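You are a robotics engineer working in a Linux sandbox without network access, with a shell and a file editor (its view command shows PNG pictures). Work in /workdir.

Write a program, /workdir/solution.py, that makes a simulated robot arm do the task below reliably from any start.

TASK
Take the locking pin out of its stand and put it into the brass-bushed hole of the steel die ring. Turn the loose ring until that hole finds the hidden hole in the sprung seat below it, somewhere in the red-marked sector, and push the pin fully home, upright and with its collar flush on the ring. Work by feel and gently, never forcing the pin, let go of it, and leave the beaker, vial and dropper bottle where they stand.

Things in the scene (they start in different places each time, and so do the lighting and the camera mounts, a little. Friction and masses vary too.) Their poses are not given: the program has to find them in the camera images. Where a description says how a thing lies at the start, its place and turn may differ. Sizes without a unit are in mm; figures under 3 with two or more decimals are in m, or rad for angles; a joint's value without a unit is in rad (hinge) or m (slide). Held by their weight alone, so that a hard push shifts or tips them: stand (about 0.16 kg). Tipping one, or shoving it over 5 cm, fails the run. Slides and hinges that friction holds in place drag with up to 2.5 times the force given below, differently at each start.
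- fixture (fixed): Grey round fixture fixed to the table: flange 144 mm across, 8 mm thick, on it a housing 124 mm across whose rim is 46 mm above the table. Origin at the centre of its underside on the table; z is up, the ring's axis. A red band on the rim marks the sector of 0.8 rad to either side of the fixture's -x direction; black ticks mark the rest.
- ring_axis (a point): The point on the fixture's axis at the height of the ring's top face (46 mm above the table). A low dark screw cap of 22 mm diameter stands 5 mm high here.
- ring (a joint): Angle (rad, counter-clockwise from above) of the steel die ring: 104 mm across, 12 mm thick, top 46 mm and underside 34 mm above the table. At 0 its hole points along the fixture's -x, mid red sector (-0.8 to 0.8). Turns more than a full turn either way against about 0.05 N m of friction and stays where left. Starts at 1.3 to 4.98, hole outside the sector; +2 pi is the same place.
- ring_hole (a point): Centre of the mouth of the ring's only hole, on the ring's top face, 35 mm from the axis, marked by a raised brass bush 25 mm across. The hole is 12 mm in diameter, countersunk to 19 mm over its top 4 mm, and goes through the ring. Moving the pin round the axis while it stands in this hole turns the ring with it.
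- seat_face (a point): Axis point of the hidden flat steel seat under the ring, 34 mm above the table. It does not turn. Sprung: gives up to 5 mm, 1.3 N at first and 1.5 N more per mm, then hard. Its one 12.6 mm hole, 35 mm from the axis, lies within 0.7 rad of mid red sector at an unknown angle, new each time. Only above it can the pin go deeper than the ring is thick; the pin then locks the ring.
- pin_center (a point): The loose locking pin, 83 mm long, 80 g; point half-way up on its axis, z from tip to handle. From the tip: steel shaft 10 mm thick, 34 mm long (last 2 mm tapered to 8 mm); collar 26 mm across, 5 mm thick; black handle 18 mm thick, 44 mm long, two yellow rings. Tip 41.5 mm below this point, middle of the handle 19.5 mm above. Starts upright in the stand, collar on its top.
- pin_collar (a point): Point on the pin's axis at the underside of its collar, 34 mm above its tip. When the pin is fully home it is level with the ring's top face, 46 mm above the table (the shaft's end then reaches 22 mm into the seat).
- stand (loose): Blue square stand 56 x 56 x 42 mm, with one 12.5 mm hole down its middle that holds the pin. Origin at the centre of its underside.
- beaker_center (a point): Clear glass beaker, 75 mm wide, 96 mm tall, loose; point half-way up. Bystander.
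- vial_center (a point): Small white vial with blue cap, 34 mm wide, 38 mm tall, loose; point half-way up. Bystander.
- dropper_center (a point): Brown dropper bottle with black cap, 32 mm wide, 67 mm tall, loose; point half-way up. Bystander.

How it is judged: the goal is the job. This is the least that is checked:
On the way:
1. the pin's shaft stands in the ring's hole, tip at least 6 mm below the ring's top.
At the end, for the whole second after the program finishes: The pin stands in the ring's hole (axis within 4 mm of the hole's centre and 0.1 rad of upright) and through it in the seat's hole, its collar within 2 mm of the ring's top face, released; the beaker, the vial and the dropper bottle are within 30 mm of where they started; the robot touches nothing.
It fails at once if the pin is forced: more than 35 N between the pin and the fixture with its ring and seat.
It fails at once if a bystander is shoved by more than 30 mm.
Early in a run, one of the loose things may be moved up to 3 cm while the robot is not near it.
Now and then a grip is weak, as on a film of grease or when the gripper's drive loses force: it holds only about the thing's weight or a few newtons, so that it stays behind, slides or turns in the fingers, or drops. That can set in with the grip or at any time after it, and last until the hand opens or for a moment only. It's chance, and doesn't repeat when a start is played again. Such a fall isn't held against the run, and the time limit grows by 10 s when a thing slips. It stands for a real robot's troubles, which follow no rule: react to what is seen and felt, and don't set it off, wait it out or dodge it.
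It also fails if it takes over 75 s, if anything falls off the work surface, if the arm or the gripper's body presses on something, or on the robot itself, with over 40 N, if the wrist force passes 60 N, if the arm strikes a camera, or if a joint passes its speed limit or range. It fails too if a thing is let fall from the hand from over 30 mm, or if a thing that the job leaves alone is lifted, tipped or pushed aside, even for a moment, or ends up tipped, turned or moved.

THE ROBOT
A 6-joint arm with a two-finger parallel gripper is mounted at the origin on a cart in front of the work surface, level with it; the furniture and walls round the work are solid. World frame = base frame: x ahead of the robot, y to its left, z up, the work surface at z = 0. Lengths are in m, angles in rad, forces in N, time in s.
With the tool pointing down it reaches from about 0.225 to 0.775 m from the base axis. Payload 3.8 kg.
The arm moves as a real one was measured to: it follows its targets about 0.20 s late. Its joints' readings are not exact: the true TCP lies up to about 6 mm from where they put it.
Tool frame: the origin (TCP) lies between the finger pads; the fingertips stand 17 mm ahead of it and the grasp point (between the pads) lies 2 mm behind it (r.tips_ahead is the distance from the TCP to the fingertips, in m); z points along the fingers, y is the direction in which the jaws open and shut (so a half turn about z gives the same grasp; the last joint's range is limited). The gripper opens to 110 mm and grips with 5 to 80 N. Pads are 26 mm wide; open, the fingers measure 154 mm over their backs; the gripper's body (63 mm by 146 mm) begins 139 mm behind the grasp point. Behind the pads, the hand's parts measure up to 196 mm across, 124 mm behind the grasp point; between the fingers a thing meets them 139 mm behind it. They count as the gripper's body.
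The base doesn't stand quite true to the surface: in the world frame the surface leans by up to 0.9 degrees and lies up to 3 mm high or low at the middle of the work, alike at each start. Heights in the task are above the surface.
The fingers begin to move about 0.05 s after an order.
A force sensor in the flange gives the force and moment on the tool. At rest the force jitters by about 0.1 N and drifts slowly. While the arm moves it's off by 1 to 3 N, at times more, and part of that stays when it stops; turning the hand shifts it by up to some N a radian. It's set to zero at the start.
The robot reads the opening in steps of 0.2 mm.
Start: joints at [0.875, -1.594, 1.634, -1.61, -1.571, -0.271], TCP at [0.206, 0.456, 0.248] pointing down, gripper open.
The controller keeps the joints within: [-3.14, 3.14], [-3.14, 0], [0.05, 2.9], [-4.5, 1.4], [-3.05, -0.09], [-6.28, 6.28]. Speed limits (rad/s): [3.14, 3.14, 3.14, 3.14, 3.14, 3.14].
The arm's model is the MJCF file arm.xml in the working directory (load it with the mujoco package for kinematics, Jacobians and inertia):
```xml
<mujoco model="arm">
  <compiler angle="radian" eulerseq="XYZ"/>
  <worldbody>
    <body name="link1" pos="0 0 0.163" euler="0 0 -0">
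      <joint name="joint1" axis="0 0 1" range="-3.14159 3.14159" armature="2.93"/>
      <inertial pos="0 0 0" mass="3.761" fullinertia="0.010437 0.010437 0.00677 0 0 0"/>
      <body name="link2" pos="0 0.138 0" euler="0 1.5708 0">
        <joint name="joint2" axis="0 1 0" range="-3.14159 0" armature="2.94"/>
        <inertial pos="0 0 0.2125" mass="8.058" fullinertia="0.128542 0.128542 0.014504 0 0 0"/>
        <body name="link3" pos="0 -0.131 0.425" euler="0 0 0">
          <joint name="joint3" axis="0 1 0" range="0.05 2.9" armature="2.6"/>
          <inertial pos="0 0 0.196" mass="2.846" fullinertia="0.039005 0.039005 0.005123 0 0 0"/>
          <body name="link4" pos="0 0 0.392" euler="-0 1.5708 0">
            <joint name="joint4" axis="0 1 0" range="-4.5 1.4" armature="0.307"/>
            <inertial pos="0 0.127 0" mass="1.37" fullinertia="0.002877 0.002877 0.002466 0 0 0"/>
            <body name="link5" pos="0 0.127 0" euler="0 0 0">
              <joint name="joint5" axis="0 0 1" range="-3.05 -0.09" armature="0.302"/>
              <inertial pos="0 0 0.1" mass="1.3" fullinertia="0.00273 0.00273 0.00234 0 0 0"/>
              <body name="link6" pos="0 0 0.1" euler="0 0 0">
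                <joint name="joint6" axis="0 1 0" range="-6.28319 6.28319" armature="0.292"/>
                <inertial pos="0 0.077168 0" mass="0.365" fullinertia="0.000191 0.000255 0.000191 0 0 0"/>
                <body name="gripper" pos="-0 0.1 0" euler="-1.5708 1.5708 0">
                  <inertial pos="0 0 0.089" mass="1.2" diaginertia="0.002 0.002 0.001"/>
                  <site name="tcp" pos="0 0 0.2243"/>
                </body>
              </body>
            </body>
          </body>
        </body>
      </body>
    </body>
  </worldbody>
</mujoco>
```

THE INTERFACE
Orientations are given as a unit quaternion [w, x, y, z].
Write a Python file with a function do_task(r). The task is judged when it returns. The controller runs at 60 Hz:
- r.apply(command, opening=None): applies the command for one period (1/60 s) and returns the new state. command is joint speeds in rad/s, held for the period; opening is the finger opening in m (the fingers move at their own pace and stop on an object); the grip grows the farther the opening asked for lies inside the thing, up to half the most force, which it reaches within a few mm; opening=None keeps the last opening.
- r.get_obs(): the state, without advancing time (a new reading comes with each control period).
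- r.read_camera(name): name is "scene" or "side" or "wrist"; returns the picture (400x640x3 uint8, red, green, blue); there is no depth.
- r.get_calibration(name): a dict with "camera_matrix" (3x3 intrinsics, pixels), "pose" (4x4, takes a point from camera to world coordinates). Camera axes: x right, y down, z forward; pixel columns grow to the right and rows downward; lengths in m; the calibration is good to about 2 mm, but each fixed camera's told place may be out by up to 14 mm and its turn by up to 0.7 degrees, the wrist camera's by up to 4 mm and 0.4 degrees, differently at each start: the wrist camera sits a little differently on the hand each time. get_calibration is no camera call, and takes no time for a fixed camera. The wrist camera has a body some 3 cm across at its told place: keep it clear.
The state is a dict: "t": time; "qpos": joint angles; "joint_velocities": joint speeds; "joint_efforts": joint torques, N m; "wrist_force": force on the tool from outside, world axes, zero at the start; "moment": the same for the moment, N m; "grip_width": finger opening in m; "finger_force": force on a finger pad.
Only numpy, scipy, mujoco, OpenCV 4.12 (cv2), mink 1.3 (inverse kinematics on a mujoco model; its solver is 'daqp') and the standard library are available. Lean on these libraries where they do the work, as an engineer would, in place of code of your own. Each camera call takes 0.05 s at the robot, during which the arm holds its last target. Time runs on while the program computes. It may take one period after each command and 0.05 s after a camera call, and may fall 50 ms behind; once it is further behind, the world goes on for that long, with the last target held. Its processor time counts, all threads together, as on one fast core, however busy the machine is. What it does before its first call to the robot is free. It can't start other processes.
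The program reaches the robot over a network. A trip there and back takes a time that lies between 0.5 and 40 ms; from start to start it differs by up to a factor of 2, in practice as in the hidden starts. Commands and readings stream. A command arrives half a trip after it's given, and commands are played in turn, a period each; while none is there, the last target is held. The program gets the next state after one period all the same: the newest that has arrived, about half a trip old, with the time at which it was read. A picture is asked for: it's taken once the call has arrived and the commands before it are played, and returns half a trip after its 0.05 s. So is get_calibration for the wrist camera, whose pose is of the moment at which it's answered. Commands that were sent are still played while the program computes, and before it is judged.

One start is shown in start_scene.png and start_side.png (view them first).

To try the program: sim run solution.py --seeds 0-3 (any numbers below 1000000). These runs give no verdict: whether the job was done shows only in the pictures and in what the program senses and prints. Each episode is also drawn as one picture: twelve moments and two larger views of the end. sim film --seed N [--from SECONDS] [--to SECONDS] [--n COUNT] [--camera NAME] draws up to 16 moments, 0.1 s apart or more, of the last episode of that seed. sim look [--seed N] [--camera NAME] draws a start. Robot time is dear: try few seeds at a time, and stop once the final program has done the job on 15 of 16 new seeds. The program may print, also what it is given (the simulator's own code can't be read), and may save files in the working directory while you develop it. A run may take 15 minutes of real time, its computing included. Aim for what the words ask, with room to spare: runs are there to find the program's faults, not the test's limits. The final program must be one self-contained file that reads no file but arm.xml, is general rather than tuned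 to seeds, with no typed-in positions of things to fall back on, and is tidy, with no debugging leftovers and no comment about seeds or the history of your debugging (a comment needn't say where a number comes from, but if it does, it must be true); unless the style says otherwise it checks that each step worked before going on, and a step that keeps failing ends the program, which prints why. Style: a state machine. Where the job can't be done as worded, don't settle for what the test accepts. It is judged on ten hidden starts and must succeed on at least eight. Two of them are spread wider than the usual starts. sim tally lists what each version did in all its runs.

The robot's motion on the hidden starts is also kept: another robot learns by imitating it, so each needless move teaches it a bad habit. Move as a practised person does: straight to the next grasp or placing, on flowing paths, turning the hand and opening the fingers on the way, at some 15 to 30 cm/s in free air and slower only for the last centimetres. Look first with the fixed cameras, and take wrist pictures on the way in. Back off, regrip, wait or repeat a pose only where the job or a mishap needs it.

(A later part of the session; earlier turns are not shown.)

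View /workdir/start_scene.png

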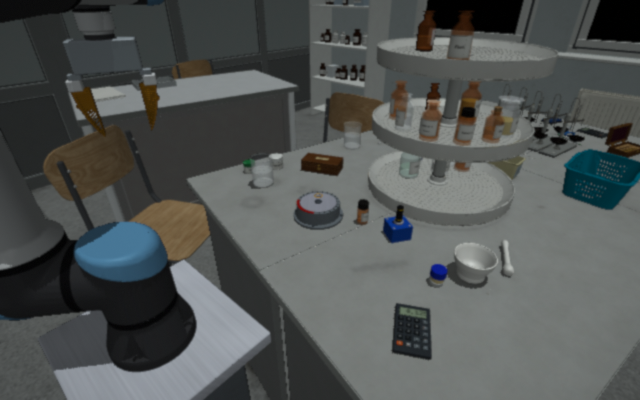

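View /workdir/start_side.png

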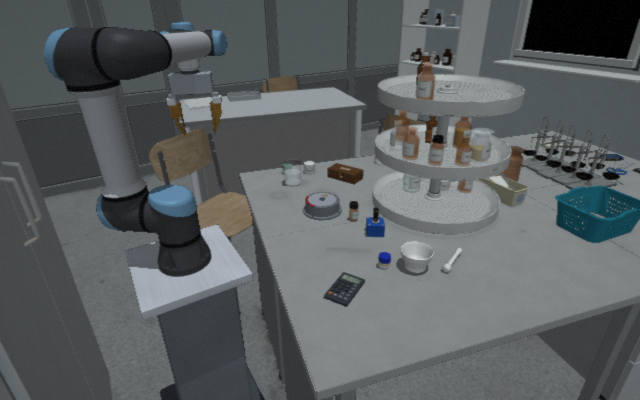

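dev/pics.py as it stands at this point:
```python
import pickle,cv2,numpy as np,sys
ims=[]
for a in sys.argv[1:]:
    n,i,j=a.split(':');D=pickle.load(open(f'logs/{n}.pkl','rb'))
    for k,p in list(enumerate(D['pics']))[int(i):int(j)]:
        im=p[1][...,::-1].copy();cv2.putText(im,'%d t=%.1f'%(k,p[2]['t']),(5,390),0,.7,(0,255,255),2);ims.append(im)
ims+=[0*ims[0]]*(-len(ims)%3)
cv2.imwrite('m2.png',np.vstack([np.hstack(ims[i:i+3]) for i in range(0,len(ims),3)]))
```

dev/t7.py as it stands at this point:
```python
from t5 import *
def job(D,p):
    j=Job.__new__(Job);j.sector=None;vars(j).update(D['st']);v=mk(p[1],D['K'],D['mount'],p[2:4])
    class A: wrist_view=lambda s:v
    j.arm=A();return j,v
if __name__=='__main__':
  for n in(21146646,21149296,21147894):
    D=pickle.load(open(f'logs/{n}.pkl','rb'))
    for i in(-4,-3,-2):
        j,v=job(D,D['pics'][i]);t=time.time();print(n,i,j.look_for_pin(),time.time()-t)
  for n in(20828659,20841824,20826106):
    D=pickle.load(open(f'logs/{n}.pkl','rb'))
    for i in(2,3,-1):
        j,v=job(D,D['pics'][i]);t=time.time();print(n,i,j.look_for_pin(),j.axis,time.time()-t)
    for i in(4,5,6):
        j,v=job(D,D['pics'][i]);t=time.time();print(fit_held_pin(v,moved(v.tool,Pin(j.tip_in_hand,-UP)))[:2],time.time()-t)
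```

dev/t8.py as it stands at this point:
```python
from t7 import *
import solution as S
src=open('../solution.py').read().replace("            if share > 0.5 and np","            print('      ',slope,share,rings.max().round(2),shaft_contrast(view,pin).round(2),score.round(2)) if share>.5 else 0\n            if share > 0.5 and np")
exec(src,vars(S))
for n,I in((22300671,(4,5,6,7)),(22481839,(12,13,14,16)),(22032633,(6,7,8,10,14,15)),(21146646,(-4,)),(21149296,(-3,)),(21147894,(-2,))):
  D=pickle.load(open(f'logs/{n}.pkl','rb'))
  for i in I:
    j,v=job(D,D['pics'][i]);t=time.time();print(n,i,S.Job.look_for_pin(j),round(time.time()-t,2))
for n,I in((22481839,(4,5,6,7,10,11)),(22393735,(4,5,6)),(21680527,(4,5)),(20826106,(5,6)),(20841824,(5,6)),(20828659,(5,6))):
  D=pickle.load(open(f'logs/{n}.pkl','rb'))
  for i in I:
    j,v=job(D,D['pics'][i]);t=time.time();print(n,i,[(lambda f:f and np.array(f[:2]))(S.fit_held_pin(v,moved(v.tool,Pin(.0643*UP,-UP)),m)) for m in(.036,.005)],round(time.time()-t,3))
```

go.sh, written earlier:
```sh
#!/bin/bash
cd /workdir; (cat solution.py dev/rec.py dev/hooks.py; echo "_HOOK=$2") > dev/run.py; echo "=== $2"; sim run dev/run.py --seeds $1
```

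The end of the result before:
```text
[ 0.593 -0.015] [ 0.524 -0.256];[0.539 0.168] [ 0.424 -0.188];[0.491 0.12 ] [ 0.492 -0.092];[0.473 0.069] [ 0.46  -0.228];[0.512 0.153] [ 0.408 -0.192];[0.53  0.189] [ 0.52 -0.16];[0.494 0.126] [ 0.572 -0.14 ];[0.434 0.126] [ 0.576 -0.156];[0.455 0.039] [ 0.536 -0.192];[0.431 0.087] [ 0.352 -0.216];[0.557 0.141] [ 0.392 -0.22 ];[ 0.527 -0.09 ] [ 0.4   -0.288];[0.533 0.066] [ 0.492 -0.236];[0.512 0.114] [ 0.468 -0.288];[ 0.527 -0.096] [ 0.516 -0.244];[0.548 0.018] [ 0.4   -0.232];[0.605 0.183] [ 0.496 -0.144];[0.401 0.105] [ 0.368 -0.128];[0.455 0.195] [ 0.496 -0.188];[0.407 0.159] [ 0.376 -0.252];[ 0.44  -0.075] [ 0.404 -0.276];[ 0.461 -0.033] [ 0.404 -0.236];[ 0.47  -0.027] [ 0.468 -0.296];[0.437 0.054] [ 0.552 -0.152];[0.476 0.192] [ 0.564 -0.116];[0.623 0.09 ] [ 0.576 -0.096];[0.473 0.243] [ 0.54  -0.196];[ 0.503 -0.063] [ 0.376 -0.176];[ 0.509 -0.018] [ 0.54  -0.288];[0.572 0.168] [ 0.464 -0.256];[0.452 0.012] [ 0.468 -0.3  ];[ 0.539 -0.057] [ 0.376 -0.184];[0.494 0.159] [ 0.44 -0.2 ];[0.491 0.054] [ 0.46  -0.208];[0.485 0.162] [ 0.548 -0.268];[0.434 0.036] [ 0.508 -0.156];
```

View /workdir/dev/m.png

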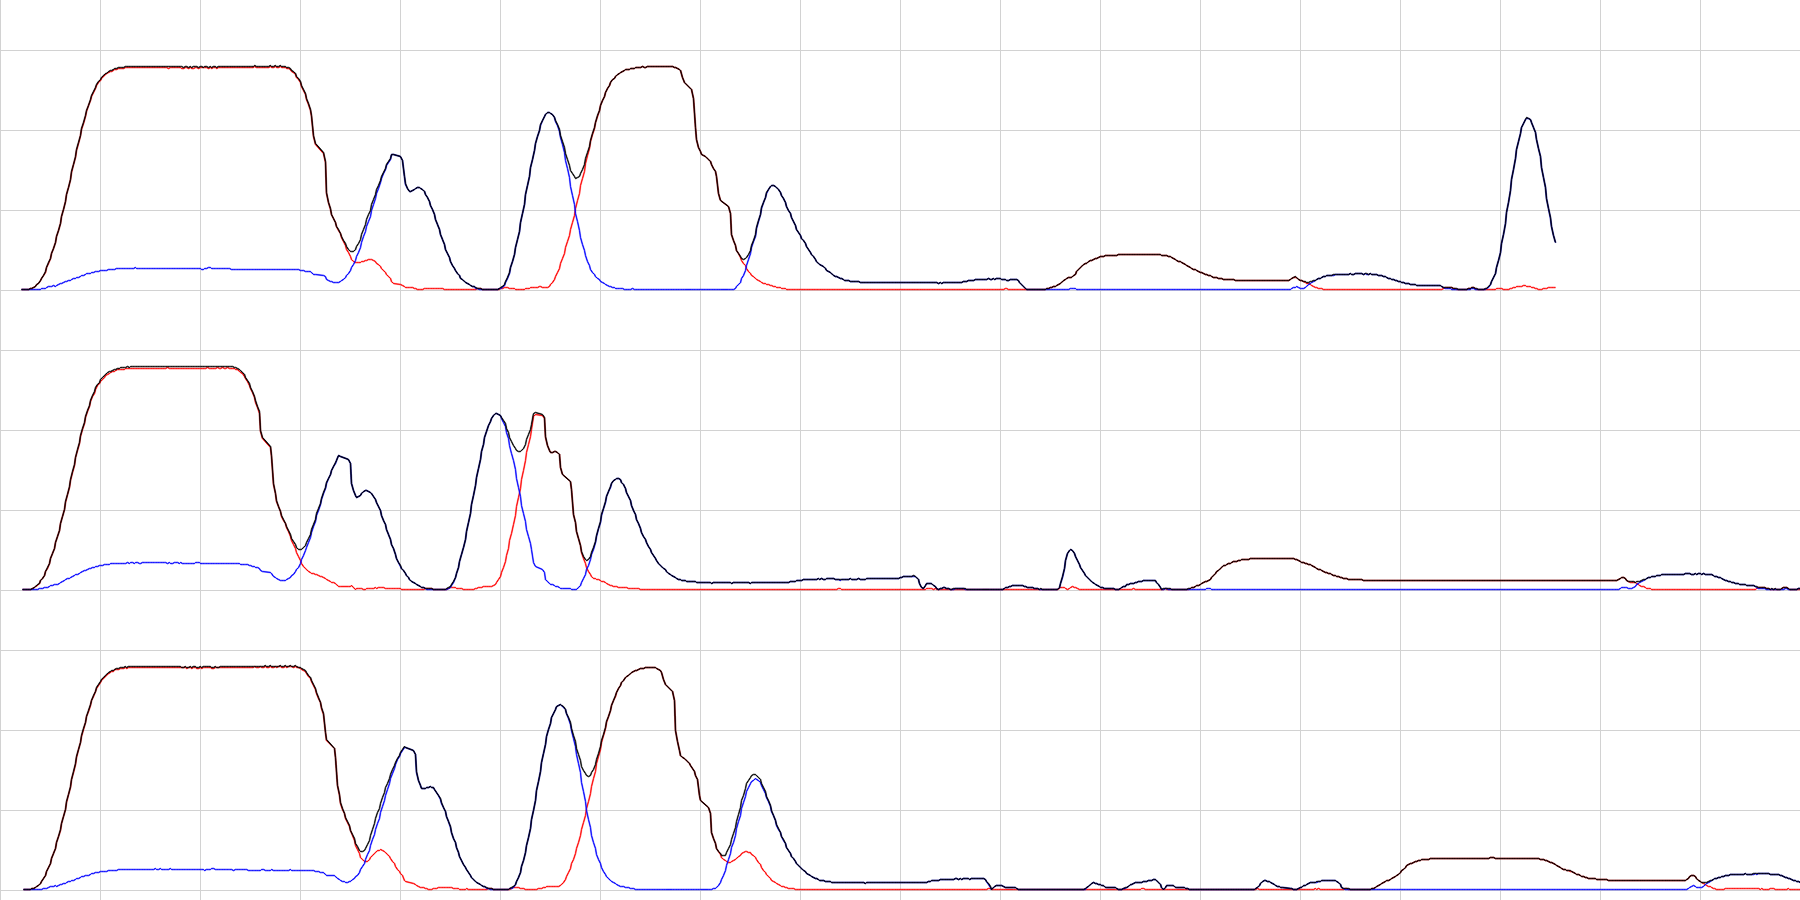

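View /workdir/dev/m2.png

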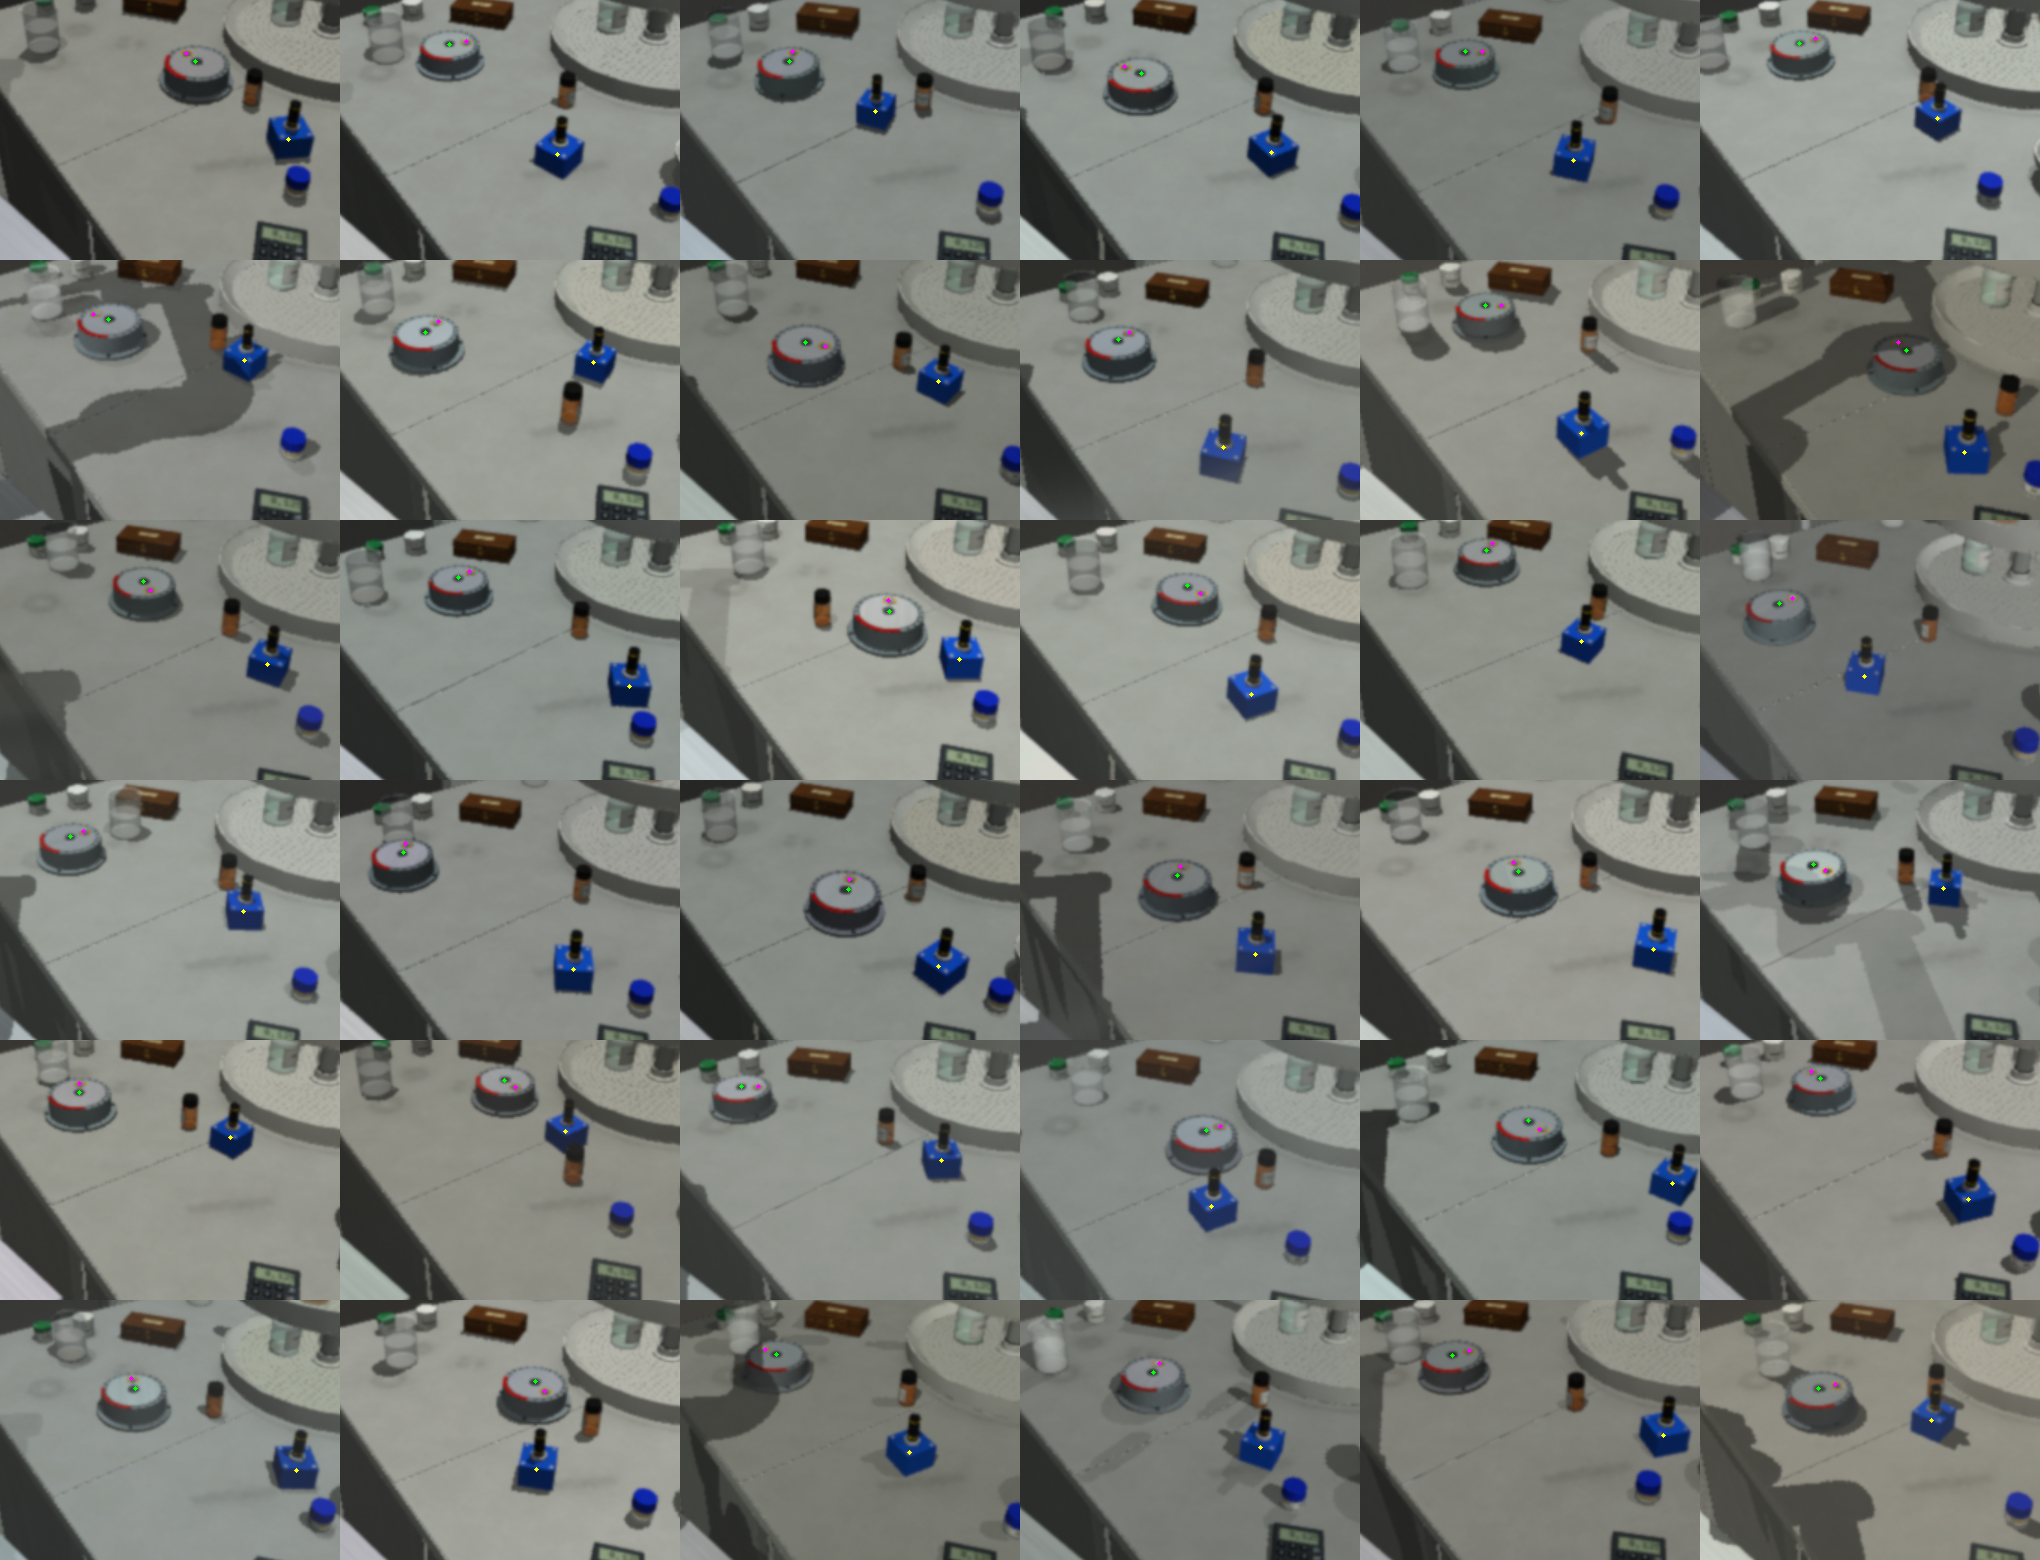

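```bash
cd /workdir/dev; ./go.sh 125 None; ./go.sh 111 None; ./go.sh 114 "drop('carry',.35,.25)";  ./go.sh 107 "drop('carry',.9,.25)"
```

```text
=== None
seed 125: ran (17.81 s, 0.17 s of it while the program computed)
  peaks (forces smoothed over 0.04 s; joint_speed as a share of its limit): {'wrist_N': 7.51, 'joint_speed': 0.45}
  printed:
      0.0 s  survey
      0.0 s  reach
      3.1 s  descend
      4.4 s  grasp
      4.7 s  lift
             the grip gave way
      6.1 s  regrip
      6.4 s  grasp
      6.6 s  lift
      7.0 s  carry
      8.2 s  insert
     10.3 s  press
     11.1 s  search
     13.8 s  push_home
     15.4 s  let_go
     16.3 s  inspect
     16.4 s  done: the pin is home
    dev/logs/25409915.pkl
seed 125 drawn, picture: /workdir/pics/film_30_125.png
1 run
=== None
seed 111: ran (16.28 s, 0.08 s of it while the program computed)
  peaks (forces smoothed over 0.04 s; joint_speed as a share of its limit): {'wrist_N': 6.05, 'joint_speed': 0.49}
  printed:
      0.0 s  survey
      0.0 s  reach
      3.2 s  descend
      4.6 s  grasp
      4.9 s  lift
      5.3 s  carry
      6.9 s  insert
      9.1 s  press
      9.6 s  search
     12.2 s  push_home
     13.9 s  let_go
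     14.8 s  inspect
     14.9 s  done: the pin is home
    dev/logs/25479764.pkl
seed 111 drawn, picture: /workdir/pics/film_31_111.png
1 run
=== drop('carry',.35,.25)
seed 114: stopped at 9.31 s: the force at the wrist passed 60 N (9.31 s, 0.18 s of it while the program computed)
  peaks (forces smoothed over 0.04 s; joint_speed as a share of its limit): {'wrist_N': 66.47, 'joint_speed': 0.58}
  printed:
      0.0 s  survey
      0.0 s  reach
      3.3 s  descend
      4.7 s  grasp
      4.9 s  lift
             the grip gave way
      5.3 s  regrip
      5.6 s  grasp
      5.8 s  lift
      6.3 s  carry
             the pin slipped out of the fingers
      7.1 s  let_go
      7.9 s  inspect
      8.0 s  approach
seed 114 drawn, picture: /workdir/pics/film_32_114.png
1 run
=== drop('carry',.9,.25)
seed 107: ran (24.18 s, 1.26 s of it while the program computed)
  peaks (forces smoothed over 0.04 s; joint_speed as a share of its limit): {'wrist_N': 2.63, 'joint_speed': 0.6}
  printed:
      0.0 s  survey
      0.0 s  reach
      3.2 s  descend
      4.6 s  grasp
      4.8 s  lift
      5.3 s  carry
             the pin slipped out of the fingers
      6.6 s  let_go
      7.5 s  inspect
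      7.5 s  approach
      9.8 s  approach
     11.7 s  approach
     13.5 s  approach
     15.4 s  approach
     17.3 s  approach
     20.2 s  approach
    stopped: 'approach' was tried 7 times and the pin is still not home
    dev/logs/25594905.pkl
seed 107 drawn, picture: /workdir/pics/film_33_107.png
1 run
```

View /workdir/pics/film_32_114.png

```bash
cd /workdir/dev; python pics.py 25594905:4:13;  cat > t8.py <<'E'
from t7 import *
D=pickle.load(open('logs/25594905.pkl','rb'));D['st']['ring_seen']=True
for i in range(4,len(D['pics'])):
    j,v=job(D,D['pics'][i]);print(i,j.look_for_pin(),v.tool[:3,3])
E
python t8.py
```

View /workdir/dev/m2.png

View /workdir/pics/film_30_125.png

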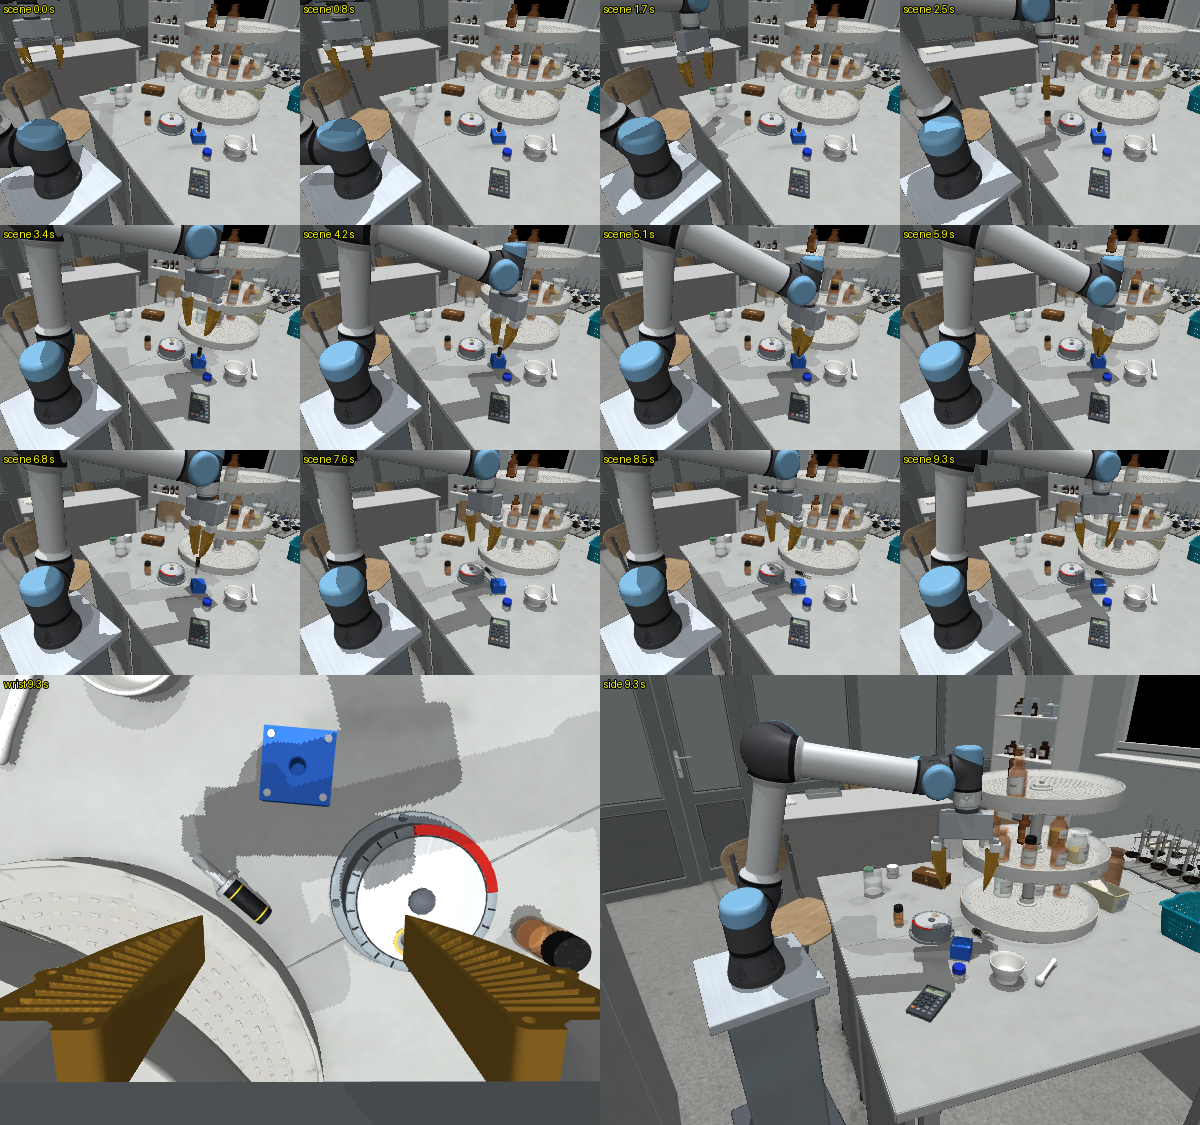

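```text
4 Pin(tip=array([0.6446, 0.2472, 0.0135]), axis=array([ 0.6695,  0.7377, -0.0867])) [0.5084 0.0219 0.1804]
5 Pin(tip=array([0.557 , 0.0281, 0.0131]), axis=array([-0.5989,  0.7961, -0.0867])) [0.4829 0.0745 0.1802]
6 Pin(tip=array([0.7349, 0.1316, 0.0147]), axis=array([-0.2036,  0.9752, -0.0867])) [0.5199 0.0766 0.1652]
7 Pin(tip=array([0.5813, 0.042 , 0.0145]), axis=array([-0.7104,  0.6985, -0.0867])) [0.7211 0.1902 0.1649]
8 Pin(tip=array([0.7079, 0.2108, 0.0152]), axis=array([-0.3233,  0.9423, -0.0867])) [0.5396 0.0854 0.1652]
9 Pin(tip=array([0.5822, 0.0425, 0.0146]), axis=array([-0.7102,  0.6986, -0.0867])) [0.6861 0.2696 0.1649]
10 Pin(tip=array([0.6982, 0.2406, 0.0144]), axis=array([ 0.422 , -0.9024, -0.0867])) [0.5401 0.0864 0.1651]
11 Pin(tip=array([0.5799, 0.0422, 0.0146]), axis=array([-0.7128,  0.696 , -0.0867])) [0.7223 0.1846 0.1649]
12 Pin(tip=array([0.7153, 0.2099, 0.0066]), axis=array([-0.5658,  0.6187,  0.545 ])) [0.538  0.0855 0.1651]
```

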